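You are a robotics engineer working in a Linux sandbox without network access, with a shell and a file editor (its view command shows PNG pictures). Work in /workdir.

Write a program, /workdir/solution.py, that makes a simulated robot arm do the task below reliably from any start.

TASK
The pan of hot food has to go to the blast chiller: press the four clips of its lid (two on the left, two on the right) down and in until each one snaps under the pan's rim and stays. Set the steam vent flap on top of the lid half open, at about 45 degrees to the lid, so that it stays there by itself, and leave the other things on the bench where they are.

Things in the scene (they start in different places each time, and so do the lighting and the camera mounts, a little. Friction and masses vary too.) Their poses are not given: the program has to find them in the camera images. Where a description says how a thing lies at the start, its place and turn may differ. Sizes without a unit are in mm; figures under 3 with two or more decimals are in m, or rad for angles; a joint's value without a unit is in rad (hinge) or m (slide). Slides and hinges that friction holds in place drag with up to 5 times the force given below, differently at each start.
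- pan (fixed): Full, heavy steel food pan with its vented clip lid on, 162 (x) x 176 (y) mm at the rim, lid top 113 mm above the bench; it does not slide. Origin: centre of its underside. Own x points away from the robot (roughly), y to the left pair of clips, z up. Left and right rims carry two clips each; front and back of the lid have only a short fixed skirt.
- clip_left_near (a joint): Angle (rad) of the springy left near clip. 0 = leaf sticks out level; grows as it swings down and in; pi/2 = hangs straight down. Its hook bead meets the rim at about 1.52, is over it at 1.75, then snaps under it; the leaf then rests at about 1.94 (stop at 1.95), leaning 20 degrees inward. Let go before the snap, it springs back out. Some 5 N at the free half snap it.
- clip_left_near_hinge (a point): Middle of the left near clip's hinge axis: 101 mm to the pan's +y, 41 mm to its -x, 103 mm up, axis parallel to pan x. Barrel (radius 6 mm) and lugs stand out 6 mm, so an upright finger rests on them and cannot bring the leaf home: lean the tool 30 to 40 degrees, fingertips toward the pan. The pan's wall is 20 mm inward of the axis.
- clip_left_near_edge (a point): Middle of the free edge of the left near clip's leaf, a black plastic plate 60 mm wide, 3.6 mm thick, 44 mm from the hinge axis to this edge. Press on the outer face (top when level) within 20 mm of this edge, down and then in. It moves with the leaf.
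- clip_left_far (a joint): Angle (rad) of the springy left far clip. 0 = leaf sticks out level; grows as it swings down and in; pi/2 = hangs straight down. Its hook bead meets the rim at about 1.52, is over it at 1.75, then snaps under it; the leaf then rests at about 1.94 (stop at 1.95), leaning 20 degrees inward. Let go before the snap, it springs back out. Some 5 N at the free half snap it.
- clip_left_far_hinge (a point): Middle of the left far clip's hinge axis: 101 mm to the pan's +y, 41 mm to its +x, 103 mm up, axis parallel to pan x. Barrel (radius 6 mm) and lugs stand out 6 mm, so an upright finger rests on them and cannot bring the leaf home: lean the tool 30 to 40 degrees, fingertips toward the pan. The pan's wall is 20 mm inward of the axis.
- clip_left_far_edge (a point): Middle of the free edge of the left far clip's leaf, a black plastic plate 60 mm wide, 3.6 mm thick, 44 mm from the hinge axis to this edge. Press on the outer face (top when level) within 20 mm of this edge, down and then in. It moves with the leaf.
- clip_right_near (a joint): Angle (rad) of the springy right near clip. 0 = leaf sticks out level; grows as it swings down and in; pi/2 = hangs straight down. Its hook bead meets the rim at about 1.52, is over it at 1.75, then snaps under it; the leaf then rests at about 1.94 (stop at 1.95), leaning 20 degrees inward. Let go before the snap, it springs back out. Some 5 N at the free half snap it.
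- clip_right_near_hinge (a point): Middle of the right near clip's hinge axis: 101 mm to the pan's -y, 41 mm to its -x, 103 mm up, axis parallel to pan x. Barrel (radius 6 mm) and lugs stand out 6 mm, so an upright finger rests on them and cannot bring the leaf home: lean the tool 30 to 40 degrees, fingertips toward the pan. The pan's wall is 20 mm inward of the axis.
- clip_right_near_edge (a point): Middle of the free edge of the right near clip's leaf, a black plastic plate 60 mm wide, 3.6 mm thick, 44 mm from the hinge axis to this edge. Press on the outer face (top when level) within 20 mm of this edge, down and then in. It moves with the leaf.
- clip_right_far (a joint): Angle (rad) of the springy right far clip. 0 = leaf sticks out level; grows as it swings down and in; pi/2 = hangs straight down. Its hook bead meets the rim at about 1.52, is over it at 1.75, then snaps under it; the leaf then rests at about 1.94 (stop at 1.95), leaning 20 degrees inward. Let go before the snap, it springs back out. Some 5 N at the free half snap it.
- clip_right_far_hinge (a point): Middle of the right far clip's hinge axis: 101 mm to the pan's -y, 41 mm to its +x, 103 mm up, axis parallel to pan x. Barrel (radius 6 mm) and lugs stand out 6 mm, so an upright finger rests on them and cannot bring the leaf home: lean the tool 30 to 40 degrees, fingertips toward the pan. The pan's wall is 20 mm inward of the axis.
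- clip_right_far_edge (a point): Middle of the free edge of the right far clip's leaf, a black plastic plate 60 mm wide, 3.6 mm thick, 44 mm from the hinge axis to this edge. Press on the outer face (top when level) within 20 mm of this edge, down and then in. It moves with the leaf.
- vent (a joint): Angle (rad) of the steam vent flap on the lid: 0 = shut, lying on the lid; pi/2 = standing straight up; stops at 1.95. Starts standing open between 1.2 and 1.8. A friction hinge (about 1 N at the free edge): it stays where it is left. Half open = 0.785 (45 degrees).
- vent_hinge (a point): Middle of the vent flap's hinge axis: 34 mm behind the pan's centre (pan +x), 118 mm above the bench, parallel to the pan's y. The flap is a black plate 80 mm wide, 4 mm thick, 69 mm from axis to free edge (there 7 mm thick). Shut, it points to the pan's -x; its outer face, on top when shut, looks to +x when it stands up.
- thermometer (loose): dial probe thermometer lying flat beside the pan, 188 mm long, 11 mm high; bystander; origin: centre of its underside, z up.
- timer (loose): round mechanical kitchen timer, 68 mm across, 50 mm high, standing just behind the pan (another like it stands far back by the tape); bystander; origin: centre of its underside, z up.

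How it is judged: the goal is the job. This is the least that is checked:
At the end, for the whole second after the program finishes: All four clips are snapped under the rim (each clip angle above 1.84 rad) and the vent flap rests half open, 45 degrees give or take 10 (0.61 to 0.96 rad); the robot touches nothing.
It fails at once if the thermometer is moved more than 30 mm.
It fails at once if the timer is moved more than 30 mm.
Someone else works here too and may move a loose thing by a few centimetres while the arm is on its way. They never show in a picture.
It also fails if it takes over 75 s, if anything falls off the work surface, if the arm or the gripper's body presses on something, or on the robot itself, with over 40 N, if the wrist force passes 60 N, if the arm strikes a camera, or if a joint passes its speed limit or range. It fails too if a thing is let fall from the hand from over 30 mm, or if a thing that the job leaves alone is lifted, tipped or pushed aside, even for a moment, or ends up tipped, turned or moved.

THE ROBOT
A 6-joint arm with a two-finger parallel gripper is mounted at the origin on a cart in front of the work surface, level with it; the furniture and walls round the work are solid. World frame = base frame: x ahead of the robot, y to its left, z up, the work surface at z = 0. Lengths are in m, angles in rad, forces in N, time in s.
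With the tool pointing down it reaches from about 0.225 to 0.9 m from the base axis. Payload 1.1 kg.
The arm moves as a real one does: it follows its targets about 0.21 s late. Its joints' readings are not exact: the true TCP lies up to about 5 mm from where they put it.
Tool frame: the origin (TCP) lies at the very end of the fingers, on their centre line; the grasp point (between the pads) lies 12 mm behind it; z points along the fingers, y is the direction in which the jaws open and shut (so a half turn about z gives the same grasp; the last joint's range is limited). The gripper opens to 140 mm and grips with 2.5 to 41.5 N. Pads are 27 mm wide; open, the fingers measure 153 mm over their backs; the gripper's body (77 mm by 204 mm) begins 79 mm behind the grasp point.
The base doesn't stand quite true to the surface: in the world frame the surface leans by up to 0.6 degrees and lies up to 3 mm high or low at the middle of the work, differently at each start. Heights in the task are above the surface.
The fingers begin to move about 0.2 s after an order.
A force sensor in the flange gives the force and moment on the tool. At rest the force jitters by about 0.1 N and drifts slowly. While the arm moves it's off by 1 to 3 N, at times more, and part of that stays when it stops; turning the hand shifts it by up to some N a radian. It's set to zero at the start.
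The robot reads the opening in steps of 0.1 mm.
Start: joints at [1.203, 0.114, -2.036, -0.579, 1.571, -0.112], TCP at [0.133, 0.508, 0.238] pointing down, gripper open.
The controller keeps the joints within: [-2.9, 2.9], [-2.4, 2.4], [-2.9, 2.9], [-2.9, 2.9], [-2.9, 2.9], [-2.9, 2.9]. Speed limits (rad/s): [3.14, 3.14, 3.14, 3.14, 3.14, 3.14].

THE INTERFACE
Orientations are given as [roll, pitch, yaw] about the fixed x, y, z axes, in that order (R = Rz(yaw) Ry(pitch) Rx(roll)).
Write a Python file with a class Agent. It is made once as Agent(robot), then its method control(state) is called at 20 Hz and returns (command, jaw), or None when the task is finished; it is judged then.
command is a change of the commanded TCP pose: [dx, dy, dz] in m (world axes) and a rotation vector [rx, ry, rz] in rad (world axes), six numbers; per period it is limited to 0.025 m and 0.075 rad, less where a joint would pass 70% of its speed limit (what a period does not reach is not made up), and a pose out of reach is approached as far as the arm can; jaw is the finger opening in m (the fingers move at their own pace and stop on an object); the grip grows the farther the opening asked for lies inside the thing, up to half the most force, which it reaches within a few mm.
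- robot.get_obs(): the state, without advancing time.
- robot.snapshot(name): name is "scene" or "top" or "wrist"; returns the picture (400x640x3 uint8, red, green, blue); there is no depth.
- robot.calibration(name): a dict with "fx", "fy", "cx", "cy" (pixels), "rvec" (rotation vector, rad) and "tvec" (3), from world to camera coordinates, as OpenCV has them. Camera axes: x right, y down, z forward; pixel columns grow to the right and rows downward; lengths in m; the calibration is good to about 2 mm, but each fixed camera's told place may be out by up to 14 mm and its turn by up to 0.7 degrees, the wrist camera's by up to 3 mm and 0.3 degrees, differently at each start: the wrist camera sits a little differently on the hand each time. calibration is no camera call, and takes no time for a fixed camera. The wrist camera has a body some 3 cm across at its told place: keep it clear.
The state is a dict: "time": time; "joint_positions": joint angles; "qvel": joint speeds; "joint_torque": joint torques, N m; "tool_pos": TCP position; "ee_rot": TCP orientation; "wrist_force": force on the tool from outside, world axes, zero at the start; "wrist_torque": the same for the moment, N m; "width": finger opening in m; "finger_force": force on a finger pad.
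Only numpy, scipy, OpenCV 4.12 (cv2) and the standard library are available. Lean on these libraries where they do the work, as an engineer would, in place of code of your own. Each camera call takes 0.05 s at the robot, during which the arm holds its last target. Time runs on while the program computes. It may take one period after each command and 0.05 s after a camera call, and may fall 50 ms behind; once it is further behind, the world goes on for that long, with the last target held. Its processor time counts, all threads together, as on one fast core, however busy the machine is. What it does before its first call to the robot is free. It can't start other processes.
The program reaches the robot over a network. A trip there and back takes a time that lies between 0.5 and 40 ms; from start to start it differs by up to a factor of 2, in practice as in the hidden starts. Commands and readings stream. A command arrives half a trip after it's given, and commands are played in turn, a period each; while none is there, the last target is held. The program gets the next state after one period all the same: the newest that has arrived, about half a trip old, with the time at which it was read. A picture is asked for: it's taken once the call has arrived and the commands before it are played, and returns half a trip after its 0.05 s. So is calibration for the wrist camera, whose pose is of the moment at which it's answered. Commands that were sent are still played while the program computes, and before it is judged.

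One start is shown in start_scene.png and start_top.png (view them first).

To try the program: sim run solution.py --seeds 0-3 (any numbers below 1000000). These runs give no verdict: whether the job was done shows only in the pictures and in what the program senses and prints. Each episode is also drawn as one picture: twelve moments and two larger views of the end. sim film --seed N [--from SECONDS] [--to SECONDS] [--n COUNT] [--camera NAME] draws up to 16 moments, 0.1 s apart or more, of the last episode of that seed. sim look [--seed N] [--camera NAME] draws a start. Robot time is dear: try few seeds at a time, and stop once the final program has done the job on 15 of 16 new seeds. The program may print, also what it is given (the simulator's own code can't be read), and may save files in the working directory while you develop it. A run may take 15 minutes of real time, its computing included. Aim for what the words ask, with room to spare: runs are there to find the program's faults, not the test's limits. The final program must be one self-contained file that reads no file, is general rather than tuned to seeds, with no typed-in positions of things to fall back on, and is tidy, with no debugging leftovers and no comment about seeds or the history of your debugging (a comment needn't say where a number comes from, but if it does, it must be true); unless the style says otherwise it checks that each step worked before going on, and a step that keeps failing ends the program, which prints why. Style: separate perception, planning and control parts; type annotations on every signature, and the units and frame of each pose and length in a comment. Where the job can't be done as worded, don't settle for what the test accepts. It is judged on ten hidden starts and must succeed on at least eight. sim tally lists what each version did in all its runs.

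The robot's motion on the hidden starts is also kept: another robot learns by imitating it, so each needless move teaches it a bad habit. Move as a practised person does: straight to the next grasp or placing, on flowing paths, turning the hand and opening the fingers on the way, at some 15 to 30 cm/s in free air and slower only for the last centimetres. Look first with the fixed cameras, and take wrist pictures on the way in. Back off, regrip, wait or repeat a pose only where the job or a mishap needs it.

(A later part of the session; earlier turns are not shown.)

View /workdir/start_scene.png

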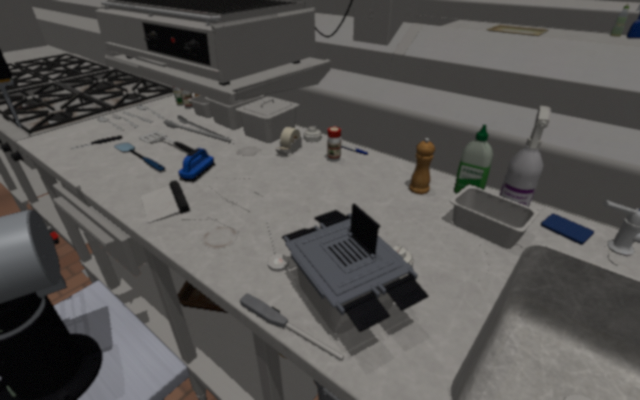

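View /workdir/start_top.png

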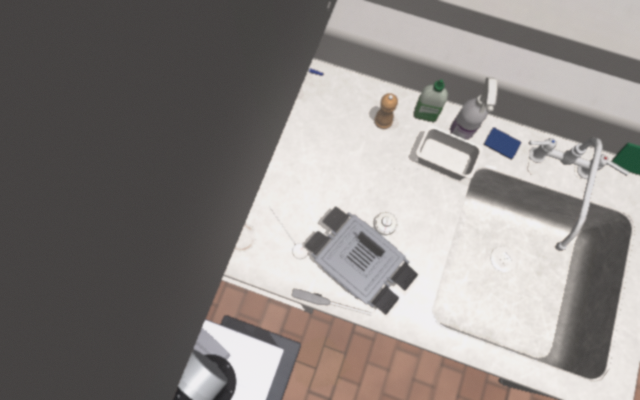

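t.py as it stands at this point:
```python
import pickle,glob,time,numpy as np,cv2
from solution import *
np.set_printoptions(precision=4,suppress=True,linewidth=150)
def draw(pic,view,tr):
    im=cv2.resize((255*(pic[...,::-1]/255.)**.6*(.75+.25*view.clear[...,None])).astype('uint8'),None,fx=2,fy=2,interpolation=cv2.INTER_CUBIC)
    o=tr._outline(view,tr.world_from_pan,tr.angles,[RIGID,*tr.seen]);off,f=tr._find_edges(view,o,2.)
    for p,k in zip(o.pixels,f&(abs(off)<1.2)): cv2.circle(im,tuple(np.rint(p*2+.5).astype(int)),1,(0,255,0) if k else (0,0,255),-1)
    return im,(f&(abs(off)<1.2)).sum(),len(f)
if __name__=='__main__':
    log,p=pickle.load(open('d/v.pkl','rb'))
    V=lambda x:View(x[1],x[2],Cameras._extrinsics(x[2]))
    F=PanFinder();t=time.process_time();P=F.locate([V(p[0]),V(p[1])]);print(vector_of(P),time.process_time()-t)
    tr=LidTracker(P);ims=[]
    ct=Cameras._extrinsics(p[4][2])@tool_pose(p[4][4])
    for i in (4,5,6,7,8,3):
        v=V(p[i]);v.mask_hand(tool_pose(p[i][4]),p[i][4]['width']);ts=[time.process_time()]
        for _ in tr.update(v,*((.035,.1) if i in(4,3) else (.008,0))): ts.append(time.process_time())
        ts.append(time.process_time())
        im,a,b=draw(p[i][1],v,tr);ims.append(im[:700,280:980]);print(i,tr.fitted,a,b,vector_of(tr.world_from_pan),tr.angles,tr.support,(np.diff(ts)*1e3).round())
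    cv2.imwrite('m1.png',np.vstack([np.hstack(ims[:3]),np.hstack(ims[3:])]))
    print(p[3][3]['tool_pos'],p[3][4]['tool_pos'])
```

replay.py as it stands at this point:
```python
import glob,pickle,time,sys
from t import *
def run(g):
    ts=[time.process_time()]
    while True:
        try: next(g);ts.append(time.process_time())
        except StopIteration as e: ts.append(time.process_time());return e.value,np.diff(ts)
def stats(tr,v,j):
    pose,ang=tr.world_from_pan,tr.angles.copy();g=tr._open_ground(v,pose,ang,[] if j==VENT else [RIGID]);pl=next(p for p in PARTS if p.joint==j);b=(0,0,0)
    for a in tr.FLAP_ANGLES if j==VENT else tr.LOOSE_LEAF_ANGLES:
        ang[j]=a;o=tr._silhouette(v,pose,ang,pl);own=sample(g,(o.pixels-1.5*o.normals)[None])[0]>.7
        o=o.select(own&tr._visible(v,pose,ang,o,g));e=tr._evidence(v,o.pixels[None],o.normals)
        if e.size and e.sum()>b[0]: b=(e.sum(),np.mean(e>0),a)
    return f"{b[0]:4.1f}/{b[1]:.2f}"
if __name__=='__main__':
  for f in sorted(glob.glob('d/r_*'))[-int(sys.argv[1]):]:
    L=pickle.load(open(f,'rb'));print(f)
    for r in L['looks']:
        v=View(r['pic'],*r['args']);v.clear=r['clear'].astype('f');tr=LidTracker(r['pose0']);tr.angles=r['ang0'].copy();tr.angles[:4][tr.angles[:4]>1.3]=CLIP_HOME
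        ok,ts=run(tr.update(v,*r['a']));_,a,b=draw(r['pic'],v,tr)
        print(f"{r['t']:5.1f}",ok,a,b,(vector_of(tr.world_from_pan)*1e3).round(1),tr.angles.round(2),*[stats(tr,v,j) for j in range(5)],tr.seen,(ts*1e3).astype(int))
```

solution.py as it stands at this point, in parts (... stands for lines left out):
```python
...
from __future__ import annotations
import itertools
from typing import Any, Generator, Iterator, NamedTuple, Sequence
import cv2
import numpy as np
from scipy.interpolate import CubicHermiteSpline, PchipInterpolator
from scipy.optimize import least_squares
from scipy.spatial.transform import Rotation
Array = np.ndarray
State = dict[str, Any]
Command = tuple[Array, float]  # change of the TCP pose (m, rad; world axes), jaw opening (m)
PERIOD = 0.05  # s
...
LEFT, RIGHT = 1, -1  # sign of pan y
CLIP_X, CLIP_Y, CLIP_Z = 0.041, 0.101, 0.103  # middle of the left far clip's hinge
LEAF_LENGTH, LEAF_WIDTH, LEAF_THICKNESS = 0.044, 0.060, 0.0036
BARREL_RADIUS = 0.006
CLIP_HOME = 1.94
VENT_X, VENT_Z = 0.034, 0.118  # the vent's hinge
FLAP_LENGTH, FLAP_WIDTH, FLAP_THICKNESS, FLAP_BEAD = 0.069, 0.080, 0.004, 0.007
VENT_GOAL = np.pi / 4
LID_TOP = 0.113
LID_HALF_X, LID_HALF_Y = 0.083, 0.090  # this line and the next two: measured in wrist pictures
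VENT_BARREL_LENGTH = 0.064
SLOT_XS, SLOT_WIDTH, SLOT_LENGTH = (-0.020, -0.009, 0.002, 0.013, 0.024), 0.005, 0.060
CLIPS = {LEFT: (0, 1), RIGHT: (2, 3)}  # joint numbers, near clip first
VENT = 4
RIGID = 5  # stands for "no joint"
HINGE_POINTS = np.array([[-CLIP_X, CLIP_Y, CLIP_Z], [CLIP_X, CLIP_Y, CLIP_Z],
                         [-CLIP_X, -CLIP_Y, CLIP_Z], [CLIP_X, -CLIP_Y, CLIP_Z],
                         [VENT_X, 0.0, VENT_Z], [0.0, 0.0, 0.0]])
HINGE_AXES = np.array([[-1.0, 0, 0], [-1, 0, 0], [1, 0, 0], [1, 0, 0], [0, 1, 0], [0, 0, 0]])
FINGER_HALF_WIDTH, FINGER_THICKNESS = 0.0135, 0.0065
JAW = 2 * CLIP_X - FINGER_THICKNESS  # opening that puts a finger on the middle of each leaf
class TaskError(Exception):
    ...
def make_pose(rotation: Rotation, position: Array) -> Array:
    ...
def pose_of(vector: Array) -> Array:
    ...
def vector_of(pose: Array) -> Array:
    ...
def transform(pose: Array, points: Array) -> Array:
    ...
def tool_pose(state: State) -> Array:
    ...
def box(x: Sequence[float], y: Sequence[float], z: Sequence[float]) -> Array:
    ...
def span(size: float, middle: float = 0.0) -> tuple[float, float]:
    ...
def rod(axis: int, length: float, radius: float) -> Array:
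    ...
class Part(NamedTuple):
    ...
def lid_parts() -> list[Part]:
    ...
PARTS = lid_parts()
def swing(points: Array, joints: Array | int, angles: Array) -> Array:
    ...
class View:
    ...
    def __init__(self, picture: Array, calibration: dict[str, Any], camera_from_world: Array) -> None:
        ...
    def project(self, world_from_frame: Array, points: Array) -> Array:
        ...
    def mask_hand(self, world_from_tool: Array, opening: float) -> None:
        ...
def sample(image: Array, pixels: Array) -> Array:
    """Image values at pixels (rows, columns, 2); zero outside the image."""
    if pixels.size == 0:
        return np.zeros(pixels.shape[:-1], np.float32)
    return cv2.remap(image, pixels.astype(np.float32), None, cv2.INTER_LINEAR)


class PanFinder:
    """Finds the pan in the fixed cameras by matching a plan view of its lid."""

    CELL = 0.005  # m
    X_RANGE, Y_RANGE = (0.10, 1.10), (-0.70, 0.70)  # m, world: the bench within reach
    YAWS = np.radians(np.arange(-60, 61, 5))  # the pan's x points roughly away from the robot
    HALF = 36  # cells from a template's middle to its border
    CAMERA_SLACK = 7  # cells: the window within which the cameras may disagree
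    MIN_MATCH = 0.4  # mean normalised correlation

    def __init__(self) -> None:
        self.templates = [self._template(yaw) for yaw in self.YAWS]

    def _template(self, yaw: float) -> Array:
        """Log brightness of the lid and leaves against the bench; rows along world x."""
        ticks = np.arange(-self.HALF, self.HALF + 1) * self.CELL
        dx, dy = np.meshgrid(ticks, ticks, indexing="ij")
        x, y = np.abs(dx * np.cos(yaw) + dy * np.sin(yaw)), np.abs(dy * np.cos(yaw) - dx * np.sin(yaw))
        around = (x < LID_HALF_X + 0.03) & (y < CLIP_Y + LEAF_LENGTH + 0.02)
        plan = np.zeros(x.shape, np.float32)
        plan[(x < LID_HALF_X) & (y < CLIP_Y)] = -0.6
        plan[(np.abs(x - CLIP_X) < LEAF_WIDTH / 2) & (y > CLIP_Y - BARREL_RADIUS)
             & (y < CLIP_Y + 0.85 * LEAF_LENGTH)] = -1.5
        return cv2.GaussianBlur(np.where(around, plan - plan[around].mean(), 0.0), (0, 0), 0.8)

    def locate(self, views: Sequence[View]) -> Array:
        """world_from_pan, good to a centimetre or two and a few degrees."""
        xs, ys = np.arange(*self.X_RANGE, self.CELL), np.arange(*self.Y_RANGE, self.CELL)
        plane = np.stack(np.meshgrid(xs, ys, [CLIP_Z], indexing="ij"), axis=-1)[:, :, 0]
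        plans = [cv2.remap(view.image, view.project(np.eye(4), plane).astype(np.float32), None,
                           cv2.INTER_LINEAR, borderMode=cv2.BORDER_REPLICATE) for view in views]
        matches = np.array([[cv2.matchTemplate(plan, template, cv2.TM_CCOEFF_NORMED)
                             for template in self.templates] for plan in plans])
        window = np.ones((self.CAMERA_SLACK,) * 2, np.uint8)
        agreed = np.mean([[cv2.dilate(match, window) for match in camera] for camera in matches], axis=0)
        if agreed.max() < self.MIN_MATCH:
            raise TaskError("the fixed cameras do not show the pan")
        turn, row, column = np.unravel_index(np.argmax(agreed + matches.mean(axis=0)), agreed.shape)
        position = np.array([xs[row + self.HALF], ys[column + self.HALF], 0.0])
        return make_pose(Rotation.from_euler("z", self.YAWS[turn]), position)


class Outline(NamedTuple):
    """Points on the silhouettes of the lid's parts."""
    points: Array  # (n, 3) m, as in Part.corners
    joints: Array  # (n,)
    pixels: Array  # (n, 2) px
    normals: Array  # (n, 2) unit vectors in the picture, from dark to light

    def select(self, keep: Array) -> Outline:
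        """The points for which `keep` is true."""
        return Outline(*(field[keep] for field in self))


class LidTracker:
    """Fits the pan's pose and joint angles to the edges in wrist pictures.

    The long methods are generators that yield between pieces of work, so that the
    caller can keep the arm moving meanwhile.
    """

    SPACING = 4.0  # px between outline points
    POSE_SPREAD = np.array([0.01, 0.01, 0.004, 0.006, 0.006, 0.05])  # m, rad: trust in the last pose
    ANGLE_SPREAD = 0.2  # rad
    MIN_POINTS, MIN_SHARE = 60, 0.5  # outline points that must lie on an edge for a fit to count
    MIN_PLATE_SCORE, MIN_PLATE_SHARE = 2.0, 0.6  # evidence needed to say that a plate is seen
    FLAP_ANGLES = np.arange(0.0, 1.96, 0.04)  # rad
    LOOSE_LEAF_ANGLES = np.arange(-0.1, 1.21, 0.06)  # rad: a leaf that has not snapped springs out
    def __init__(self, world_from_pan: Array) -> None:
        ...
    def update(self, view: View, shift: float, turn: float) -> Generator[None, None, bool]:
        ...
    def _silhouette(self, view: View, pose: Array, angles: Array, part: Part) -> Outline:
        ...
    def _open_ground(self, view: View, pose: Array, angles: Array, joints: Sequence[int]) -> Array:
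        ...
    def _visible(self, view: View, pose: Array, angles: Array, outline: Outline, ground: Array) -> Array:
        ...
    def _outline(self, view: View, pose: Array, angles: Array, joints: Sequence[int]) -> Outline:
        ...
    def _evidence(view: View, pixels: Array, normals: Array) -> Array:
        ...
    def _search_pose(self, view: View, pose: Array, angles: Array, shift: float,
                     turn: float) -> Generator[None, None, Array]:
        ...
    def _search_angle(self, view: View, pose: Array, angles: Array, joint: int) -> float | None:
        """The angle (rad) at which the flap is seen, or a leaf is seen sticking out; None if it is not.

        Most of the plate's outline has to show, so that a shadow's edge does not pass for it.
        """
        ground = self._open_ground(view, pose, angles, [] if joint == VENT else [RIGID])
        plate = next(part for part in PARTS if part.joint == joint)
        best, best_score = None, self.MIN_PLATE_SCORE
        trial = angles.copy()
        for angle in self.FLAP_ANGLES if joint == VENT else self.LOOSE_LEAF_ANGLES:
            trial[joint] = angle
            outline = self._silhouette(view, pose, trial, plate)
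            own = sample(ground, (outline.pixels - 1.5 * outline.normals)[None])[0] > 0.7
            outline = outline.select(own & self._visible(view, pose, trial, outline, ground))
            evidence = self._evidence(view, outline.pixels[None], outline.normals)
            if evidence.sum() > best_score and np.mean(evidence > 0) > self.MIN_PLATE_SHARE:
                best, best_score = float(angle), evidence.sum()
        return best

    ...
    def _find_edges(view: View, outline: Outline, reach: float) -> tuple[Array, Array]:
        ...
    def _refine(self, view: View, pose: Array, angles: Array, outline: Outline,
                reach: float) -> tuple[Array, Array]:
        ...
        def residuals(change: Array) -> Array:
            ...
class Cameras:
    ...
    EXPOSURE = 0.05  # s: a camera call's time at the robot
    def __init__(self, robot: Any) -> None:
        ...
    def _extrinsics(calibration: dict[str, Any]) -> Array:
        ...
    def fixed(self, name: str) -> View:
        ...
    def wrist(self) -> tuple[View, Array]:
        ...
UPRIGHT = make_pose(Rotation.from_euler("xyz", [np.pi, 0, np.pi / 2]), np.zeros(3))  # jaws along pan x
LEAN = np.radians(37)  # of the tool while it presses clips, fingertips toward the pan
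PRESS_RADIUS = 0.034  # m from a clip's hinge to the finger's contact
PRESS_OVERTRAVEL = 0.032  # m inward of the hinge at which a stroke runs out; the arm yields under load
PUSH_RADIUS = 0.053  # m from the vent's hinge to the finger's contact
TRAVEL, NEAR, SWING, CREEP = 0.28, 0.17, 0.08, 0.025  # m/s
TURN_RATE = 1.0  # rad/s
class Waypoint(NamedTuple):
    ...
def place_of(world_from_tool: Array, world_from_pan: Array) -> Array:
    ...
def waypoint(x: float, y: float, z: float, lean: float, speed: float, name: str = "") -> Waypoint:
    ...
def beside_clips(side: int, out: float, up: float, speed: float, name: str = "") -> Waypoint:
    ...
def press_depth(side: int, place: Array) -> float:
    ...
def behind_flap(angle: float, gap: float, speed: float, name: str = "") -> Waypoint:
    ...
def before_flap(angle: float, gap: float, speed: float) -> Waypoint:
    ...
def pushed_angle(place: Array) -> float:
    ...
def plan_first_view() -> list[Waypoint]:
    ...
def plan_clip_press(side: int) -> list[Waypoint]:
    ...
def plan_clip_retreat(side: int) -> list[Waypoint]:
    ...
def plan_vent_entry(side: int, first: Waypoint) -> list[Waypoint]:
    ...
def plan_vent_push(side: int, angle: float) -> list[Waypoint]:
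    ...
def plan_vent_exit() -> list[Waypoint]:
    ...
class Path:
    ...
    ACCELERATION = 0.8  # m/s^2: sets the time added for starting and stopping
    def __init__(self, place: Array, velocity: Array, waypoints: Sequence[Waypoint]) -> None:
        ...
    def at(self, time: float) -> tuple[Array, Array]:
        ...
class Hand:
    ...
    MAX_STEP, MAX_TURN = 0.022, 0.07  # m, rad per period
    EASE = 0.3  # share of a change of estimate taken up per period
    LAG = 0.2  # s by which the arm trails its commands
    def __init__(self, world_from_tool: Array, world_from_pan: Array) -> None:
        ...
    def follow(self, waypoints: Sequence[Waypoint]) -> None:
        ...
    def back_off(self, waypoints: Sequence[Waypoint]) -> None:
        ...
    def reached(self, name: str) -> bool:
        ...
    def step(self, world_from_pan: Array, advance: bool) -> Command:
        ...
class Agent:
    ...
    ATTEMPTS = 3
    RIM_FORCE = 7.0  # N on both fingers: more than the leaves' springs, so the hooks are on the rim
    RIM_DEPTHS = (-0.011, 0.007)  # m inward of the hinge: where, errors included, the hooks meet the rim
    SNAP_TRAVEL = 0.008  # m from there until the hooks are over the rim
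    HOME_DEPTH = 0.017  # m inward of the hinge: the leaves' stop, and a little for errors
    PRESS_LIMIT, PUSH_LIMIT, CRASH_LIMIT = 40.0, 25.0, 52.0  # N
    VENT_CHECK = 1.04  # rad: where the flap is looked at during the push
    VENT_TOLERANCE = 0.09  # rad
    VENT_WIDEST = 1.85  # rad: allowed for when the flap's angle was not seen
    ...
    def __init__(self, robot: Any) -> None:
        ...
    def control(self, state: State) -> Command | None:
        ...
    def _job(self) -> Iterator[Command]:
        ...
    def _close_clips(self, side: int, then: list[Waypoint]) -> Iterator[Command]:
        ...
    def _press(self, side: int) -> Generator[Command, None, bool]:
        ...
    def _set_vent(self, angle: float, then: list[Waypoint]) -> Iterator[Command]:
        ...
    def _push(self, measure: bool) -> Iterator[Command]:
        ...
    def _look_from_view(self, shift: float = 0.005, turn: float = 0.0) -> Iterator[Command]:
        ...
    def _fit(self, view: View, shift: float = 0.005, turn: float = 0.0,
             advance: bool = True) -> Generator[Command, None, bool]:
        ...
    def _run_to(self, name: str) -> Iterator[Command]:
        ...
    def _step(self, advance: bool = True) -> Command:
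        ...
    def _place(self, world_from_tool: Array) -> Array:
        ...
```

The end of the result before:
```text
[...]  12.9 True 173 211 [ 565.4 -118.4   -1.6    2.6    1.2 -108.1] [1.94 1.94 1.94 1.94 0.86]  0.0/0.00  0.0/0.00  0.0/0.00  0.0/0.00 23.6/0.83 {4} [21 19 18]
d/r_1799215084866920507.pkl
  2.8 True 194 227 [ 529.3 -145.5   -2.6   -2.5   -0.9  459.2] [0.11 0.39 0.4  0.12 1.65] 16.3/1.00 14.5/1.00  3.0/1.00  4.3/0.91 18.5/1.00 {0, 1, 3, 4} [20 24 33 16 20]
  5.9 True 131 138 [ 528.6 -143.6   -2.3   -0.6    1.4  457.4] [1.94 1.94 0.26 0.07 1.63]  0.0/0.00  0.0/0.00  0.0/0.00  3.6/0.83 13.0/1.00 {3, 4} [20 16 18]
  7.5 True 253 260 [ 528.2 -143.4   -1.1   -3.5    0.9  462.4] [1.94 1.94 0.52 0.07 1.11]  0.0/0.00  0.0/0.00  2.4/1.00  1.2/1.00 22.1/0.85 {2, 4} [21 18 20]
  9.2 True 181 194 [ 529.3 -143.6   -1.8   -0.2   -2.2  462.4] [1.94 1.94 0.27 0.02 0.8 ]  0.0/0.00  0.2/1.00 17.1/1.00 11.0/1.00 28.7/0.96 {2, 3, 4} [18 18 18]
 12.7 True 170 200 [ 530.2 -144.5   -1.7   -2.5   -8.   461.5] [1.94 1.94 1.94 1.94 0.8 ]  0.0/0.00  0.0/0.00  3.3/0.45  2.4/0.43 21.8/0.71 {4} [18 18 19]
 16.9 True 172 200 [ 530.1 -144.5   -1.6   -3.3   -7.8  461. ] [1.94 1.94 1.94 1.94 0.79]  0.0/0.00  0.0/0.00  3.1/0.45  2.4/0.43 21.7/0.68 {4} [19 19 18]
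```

```bash
cd /workdir; python - <<'E'
s=open('solution.py').read()
def rep(a,b):
    global s
    assert s.count(a)==1,a
    s=s.replace(a,b)
rep("[] if joint == VENT else [RIGID])","[RIGID])")
rep("    MIN_PLATE_SCORE, MIN_PLATE_SHARE = 2.0, 0.6  # evidence needed to say that a plate is seen\n","    MIN_PLATE_SCORE = 4.0  # summed evidence needed to say that a plate is seen\n    MIN_FLAP_SHARE, MIN_LEAF_SHARE = 0.55, 0.8  # of its outline that must show\n")
rep('''        best, best_score = None, self.MIN_PLATE_SCORE
''','''        candidates, share = ((self.FLAP_ANGLES, self.MIN_FLAP_SHARE) if joint == VENT
                             else (self.LOOSE_LEAF_ANGLES, self.MIN_LEAF_SHARE))
        best, best_score = None, self.MIN_PLATE_SCORE
''')
rep("for angle in self.FLAP_ANGLES if joint == VENT else self.LOOSE_LEAF_ANGLES:","for angle in candidates:")
rep("self.MIN_PLATE_SHARE","share")
open('solution.py','w').write(s)
E
sed -i 's/\[\] if j==VENT else \[RIGID\]/[RIGID]/' replay.py; OMP_NUM_THREADS=1 python replay.py 4 | cut -c1-175
for s in $(seq 46 130); do for c in top scene; do f=$(sim look --seed $s --camera $c | awk '{print $2}'); mv $f L/${c}_$s.png; done; done
cat > clr.py <<'E'
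import pickle,glob
from t import *
ds=[pickle.load(open(f,'rb')) for f in sorted(glob.glob('d/p_*'))]
F=PanFinder();ims=[];rows=[]
for s in range(10,131):
    res={}
    for c in ('top','scene'):
        k=ds[0][c][1];im=cv2.imread(f'L/{c}_{s}.png');v=View(im[...,::-1].copy(),k,Cameras._extrinsics(k))
        try: P=F.locate([v])
        except TaskError: P=None
        res[c]=(P,v,im)
    P,v,im=res['scene'];Pt=res['top'][0]
    if P is None or Pt is None or np.linalg.norm(P[:3,3]-Pt[:3,3])>.12 or abs(vector_of(P)[5]-vector_of(Pt)[5])>.2: print('disagree',s,None if P is None else vector_of(P),None if Pt is None else vector_of(Pt))
    if P is None: continue
    h=cv2.cvtColor(im,cv2.COLOR_BGR2HSV);m=((h[...,0]>8)&(h[...,0]<22)&(h[...,1]>130)).astype('uint8');m[:,:280]=0;m[:80]=0;m[230:]=0;m[:,470:]=0
    n,l,st,_=cv2.connectedComponentsWithStats(m);i=1+st[1:,4].argmax();x,y,w,hh,_=st[i]
    W=np.linalg.inv(v.camera_from_world);r=W[:3,:3]@np.r_[(np.array([x+w*.45,y+hh-w*.3])-v.centre)/v.focal,1];M=W[:3,3]-r*W[2,3]/r[2]
    q=transform(np.linalg.inv(P),M);rows.append((np.hypot(max(abs(q[0])-.102,0),max(abs(q[1])-.26,0))-.028,s,*q[:2],*P[:2,3],vector_of(P)[5],*M[:2]))
rows=np.array(sorted(rows));print(rows[:12].round(3));print(rows.min(0),rows.max(0))
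E
python clr.py
```

```text
d/r_1799214864688086548.pkl
  3.1 True 228 246 [ 500.5 -171.     3.7    6.8    4.9 -393. ] [0.53 0.68 0.4  0.4  1.56] 18.7/1.00 19.1/1.00  0.1/0.44  0.0/0.00 11.3/1.00 {0, 1, 4} [28 30 42 17 23]
  3.6 True 243 260 [ 500.4 -170.8    3.9    7.2    7.5 -393.8] [0.54 0.68 0.4  0.4  1.55] 20.1/1.00 20.5/1.00  0.0/0.00  0.2/0.80 12.4/1.00 {0, 1, 4} [21 17 20]
  7.8 True 132 140 [ 500.2 -171.5    3.6    7.9    9.4 -395.2] [0.54 0.67 0.4  0.4  1.53]  2.8/0.55  8.0/0.60  0.0/0.00  0.0/0.00  8.2/1.00 {4} [21 17 16]
 11.0 True 199 212 [ 499.  -171.7    3.2    3.5    9.1 -390.8] [1.94 1.94 0.3  0.38 0.94]  0.0/0.00  0.0/0.00 12.4/1.00 10.8/1.00 15.8/0.96 {2, 3, 4} [20 19 18]
 11.4 True 202 217 [ 499.  -172.3    3.     2.5    6.6 -387.4] [1.94 1.94 0.23 0.34 0.96]  0.0/0.00  0.0/0.00 13.5/1.00 13.2/1.00 15.3/0.96 {2, 3, 4} [20 17 19]
 16.1 True 123 175 [ 500.3 -168.7   -0.2    0.7    8.2 -389.8] [1.94 1.94 0.23 0.34 0.95]  0.0/0.00  0.0/0.00  0.0/0.00  0.0/0.00 16.4/0.97 {4} [21 19 19]
d/r_1799215081306383012.pkl
  2.9 True 205 230 [617.  -60.3  -0.6   1.1   2.9 117.4] [0.21 0.34 0.4  0.4  1.57] 15.2/1.00 15.0/1.00  0.0/0.00  3.5/0.89  9.3/0.95 {0, 1, 4} [21 23 34 19 18]
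  6.1 True 130 136 [616.9 -59.2   0.3   4.9   8.8 116.5] [1.94 1.94 0.33 0.22 1.55]  0.0/0.00  0.0/0.00  0.0/0.00  0.0/0.00  6.0/1.00 {4} [21 18 17]
  7.6 True 224 247 [615.7 -59.   -0.    1.9  11.7 115.5] [1.94 1.94 0.33 0.23 1.08]  0.0/0.00  0.0/0.00  2.4/1.00  1.2/1.00 11.1/0.93 {4} [20 20 20]
  9.1 True 177 193 [615.6 -59.6  -0.7  -0.2  14.1 119.8] [1.94 1.94 0.5  0.23 0.83]  0.0/0.00  0.0/0.50 15.7/1.00 10.2/1.00 21.1/1.00 {2, 3, 4} [19 19 19]
 12.7 True 171 202 [615.8 -60.9  -0.4  -5.6  12.6 118.3] [1.94 1.94 1.94 1.94 0.81]  0.0/0.00  0.0/0.00  0.0/0.00  0.0/0.00 11.1/0.88 {4} [21 20 19]
d/r_1799215083238347438.pkl
  3.0 True 226 239 [ 565.5 -119.    -1.1   13.1    0.7 -107. ] [ 0.43  0.56  0.08 -0.    1.43] 17.4/1.00 17.4/1.00  6.5/1.00  6.7/1.00  7.6/0.88 {0, 1, 2, 3, 4} [21 27 37 17 2
  6.2 True 124 132 [ 565.6 -118.     0.7   12.9    0.3 -104.5] [1.94 1.94 0.07 0.01 1.43]  0.0/0.00  0.0/0.00  3.9/1.00  6.0/0.92  2.5/1.00 {2, 3} [20 18 19]
  7.6 True 223 237 [ 564.4 -117.8   -0.9    9.     4.6 -106.3] [1.94 1.94 0.09 0.02 1.12]  0.0/0.00  0.0/0.00  3.6/1.00  1.8/1.00  7.2/1.00 {4} [22 19 18]
  9.3 True 219 238 [ 565.3 -119.    -1.6   11.     1.7 -106.9] [1.94 1.94 0.1  0.03 0.87]  0.0/0.00  0.2/1.00 17.3/0.97 11.0/1.00 25.3/0.96 {2, 3, 4} [19 19 19]
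 12.9 True 173 211 [ 565.4 -118.4   -1.6    2.6    1.2 -108.1] [1.94 1.94 1.94 1.94 0.86]  0.0/0.00  0.0/0.00  0.0/0.00  0.0/0.00 18.2/0.97 {4} [20 19 20]
d/r_1799215084866920507.pkl
  2.8 True 188 224 [ 530.  -146.3   -1.8  -10.7   -4.7  460.2] [0.1  0.39 0.4  0.4  1.64] 16.3/1.00 14.5/1.00  2.3/1.00  4.2/0.80 11.5/1.00 {0, 1, 4} [19 20 35 17 20]
  5.9 True 128 132 [ 528.8 -143.6   -2.3   -0.5    0.5  458.2] [1.94 1.94 0.26 0.1  1.63]  0.0/0.00  0.0/0.00  0.0/0.00  3.6/0.83  6.4/1.00 {4} [23 17 16]
  7.5 True 245 252 [ 528.2 -143.5   -1.    -4.4    1.4  462.4] [1.94 1.94 0.23 0.07 1.1 ]  0.0/0.00  0.0/0.00  2.4/1.00  1.2/1.00 13.8/0.93 {4} [22 18 19]
  9.2 True 181 194 [ 529.3 -143.6   -1.8   -0.2   -2.2  462.4] [1.94 1.94 0.27 0.02 0.8 ]  0.0/0.00  0.2/1.00 17.1/1.00 11.0/1.00 23.8/1.00 {2, 3, 4} [19 18 18]
 12.7 True 170 200 [ 530.2 -144.5   -1.7   -2.5   -8.   461.5] [1.94 1.94 1.94 1.94 0.8 ]  0.0/0.00  0.0/0.00  3.3/0.45  2.4/0.43 16.3/0.97 {4} [23 20 20]
 16.9 True 172 200 [ 530.1 -144.5   -1.6   -3.3   -7.8  461. ] [1.94 1.94 1.94 1.94 0.79]  0.0/0.00  0.0/0.00  3.1/0.45  2.4/0.43 17.1/0.94 {4} [20 19 20]
disagree 10 [ 0.615  -0.225   0.      0.      0.     -0.5236] [ 0.545  -0.19    0.      0.      0.     -0.0873]
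disagree 11 [ 0.565  -0.2     0.      0.      0.     -0.4363] [ 0.46  -0.165  0.     0.     0.     0.   ]
disagree 13 None [ 0.56   -0.05    0.      0.      0.     -0.1745]
disagree 15 [ 0.535   0.005   0.      0.      0.     -0.4363] None
disagree 16 [ 0.665  -0.14    0.      0.      0.     -0.5236] [ 0.59   -0.13    0.      0.      0.     -0.1745]
disagree 17 [ 0.54   -0.25    0.      0.      0.     -0.4363] [ 0.47   -0.23    0.      0.      0.     -0.0873]
disagree 19 [ 0.64   -0.125   0.      0.      0.     -0.5236] [ 0.58   -0.08    0.      0.      0.     -0.2618]
disagree 20 [ 0.485  -0.085   0.      0.      0.     -0.4363] [ 0.42   -0.065   0.      0.      0.     -0.0873]
disagree 21 [ 0.505  -0.245   0.      0.      0.     -0.4363] [ 0.415  -0.19    0.      0.      0.     -0.0873]
disagree 22 None [ 0.475  -0.175   0.      0.      0.      0.1745]
disagree 23 [ 0.555  -0.025   0.      0.      0.     -0.3491] None
disagree 26 [ 0.53   -0.285   0.      0.      0.     -0.2618] [ 0.43   -0.26    0.      0.      0.      0.0873]
disagree 27 [ 0.62   -0.115   0.      0.      0.     -0.1745] [ 0.525  -0.105   0.      0.      0.      0.2618]
disagree 28 [ 0.53   -0.005   0.      0.      0.      0.1745] None
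disagree 30 [ 0.61   -0.105   0.      0.      0.     -0.3491] [ 0.53   -0.125   0.      0.      0.     -0.0873]
disagree 31 [ 0.555  -0.255   0.      0.      0.     -0.5236] [ 0.48   -0.235   0.      0.      0.     -0.0873]
disagree 32 [ 0.575  -0.055   0.      0.      0.     -0.5236] [ 0.47   -0.255   0.      0.      0.     -0.2618]
disagree 35 [ 0.63   -0.115   0.      0.      0.     -0.4363] [ 0.51 -0.13  0.    0.    0.    0.  ]
disagree 38 [ 0.6    -0.245   0.      0.      0.     -0.3491] [ 0.495  -0.23    0.      0.      0.     -0.0873]
disagree 41 None None
disagree 42 None [ 0.455  -0.095   0.      0.      0.     -0.1745]
disagree 45 [ 0.6    -0.215   0.      0.      0.     -0.5236] [ 0.52   -0.19    0.      0.      0.     -0.2618]
disagree 47 [ 0.6    -0.145   0.      0.      0.     -0.5236] [ 0.56   -0.11    0.      0.      0.     -0.2618]
disagree 48 [ 0.575  -0.19    0.      0.      0.     -0.5236] [ 0.495  -0.175   0.      0.      0.     -0.2618]
disagree 49 [ 0.605  -0.065   0.      0.      0.     -0.2618] None
disagree 50 [ 0.545  -0.015   0.      0.      0.      0.4363] None
disagree 51 [ 0.655  -0.09    0.      0.      0.     -0.4363] [ 0.585  -0.27    0.      0.      0.     -0.0873]
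disagree 52 [ 0.53   -0.075   0.      0.      0.     -0.2618] [ 0.465  -0.255   0.      0.      0.     -0.0873]
disagree 54 [ 0.68   -0.105   0.      0.      0.     -0.4363] None
disagree 55 None None
disagree 57 [ 0.535  -0.22    0.      0.      0.     -0.4363] [ 0.425  -0.21    0.      0.      0.     -0.1745]
disagree 58 [ 0.65   -0.08    0.      0.      0.     -0.3491] [ 0.54   -0.08    0.      0.      0.      0.1745]
disagree 61 None [ 0.52   -0.3     0.      0.      0.     -0.1745]
disagree 62 [ 0.55   -0.045   0.      0.      0.     -0.5236] [ 0.43   -0.215   0.      0.      0.     -0.3491]
disagree 63 [ 0.55   -0.115   0.      0.      0.      0.2618] None
disagree 68 None [ 0.495  -0.06    0.      0.      0.      0.0873]
disagree 69 None [ 0.49  -0.215  0.     0.     0.     0.   ]
disagree 70 [ 0.5    -0.265   0.      0.      0.     -0.5236] [ 0.44   -0.195   0.      0.      0.     -0.0873]
disagree 74 [ 0.66   -0.195   0.      0.      0.     -0.6981] [ 0.585  -0.195   0.      0.      0.     -0.3491]
disagree 75 [ 0.58   -0.25    0.      0.      0.     -0.4363] [ 0.485  -0.21    0.      0.      0.      0.0873]
disagree 76 [0.595  0.06   0.     0.     0.     0.5236] None
disagree 78 [ 0.615  -0.1     0.      0.      0.     -0.2618] [ 0.49   -0.11    0.      0.      0.      0.0873]
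disagree 81 [ 0.665  -0.07    0.      0.      0.     -0.3491] [ 0.575  -0.1     0.      0.      0.     -0.0873]
disagree 82 [ 0.655  -0.21    0.      0.      0.     -0.6109] [ 0.585  -0.17    0.      0.      0.     -0.1745]
disagree 87 None [ 0.56   -0.005   0.      0.      0.     -0.2618]
disagree 88 [ 0.655  -0.13    0.      0.      0.     -0.2618] [ 0.52   -0.16    0.      0.      0.      0.0873]
disagree 89 [ 0.56   -0.19    0.      0.      0.     -0.3491] [ 0.515 -0.15   0.     0.     0.     0.   ]
disagree 90 [ 0.675  -0.145   0.      0.      0.     -0.6109] [ 0.58   -0.11    0.      0.      0.     -0.2618]
disagree 91 [ 0.625  -0.18    0.      0.      0.     -0.2618] [ 0.56   -0.12    0.      0.      0.      0.1745]
disagree 93 [ 0.65   -0.145   0.      0.      0.     -0.6109] [ 0.575  -0.125   0.      0.      0.     -0.3491]
disagree 95 [ 0.55   -0.175   0.      0.      0.     -0.4363] [ 0.48   -0.155   0.      0.      0.     -0.1745]
disagree 96 [ 0.585  -0.12    0.      0.      0.     -0.2618] [ 0.49   -0.11    0.      0.      0.      0.0873]
disagree 98 None [ 0.48   -0.23    0.      0.      0.     -0.0873]
disagree 99 None [ 0.545  -0.075   0.      0.      0.      0.5236]
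disagree 100 [ 0.65   -0.125   0.      0.      0.     -0.4363] None
disagree 101 None [ 0.42   -0.16    0.      0.      0.     -0.1745]
disagree 103 None [ 0.52   -0.16    0.      0.      0.      0.0873]
disagree 105 [ 0.5    -0.035   0.      0.      0.      0.3491] [ 0.55   -0.28    0.      0.      0.      0.2618]
disagree 107 [ 0.56   -0.15    0.      0.      0.     -0.2618] [ 0.46 -0.16  0.    0.    0.    0.  ]
disagree 109 [ 0.46   -0.175   0.      0.      0.     -0.8727] [ 0.425  -0.165   0.      0.      0.     -0.1745]
disagree 110 [ 0.62   -0.08    0.      0.      0.     -0.1745] [ 0.51   -0.055   0.      0.      0.      0.2618]
disagree 114 [ 0.645  -0.24    0.      0.      0.     -0.6109] [ 0.535  -0.225   0.      0.      0.     -0.2618]
disagree 118 [ 0.525   0.01    0.      0.      0.     -0.2618] [ 0.47   -0.205   0.      0.      0.      0.0873]
disagree 120 [ 0.535  -0.195   0.      0.      0.     -0.2618] [ 0.475  -0.17    0.      0.      0.      0.1745]
disagree 122 None None
disagree 124 None [ 0.59   -0.06    0.      0.      0.     -0.0873]
disagree 125 None [ 0.51   -0.06    0.      0.      0.     -0.4363]
disagree 126 [ 0.59   -0.12    0.      0.      0.     -0.3491] [ 0.535 -0.09   0.     0.     0.     0.   ]
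disagree 128 [ 0.625  -0.145   0.      0.      0.     -0.5236] [ 0.585  -0.11    0.      0.      0.     -0.1745]
disagree 129 None [ 0.54   -0.165   0.      0.      0.      0.0873]
disagree 130 None [ 0.53   -0.255   0.      0.      0.     -0.3491]
[[  0.027  74.      0.157   0.198   0.66   -0.195  -0.698   0.908  -0.144]
 [  0.039 119.      0.093   0.327   0.565  -0.2    -0.524   0.809   0.036]
 [  0.04   51.      0.17    0.218   0.655  -0.09   -0.436   0.902   0.036]
 [  0.051 128.      0.057   0.339   0.625  -0.145  -0.524   0.844   0.12 ]
 [  0.062  82.      0.024   0.35    0.655  -0.21   -0.611   0.875   0.063]
 [  0.078  93.      0.208   0.079   0.65   -0.145  -0.611   0.866  -0.199]
 [  0.092  54.      0.181   0.35    0.68   -0.105  -0.436   0.992   0.136]
 [  0.093  53.      0.218   0.293   0.515  -0.14   -0.436   0.836   0.033]
 [  0.093 114.      0.223   0.218   0.645  -0.24   -0.611   0.953  -0.189]
 [  0.093  88.      0.209   0.318   0.655  -0.13   -0.262   0.939   0.123]
 [  0.104  29.      0.234   0.244   0.605  -0.15    0.      0.839   0.094]
 [  0.105  35.      0.178   0.369   0.63   -0.115  -0.436   0.947   0.145]]
[ 0.0271 10.      0.0242 -0.3681  0.44   -0.315  -0.8727  0.8081 -0.2381] [  0.6321 128.       0.7617   0.6833   0.68     0.06     0.5236   1.2252   0.3703]
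```

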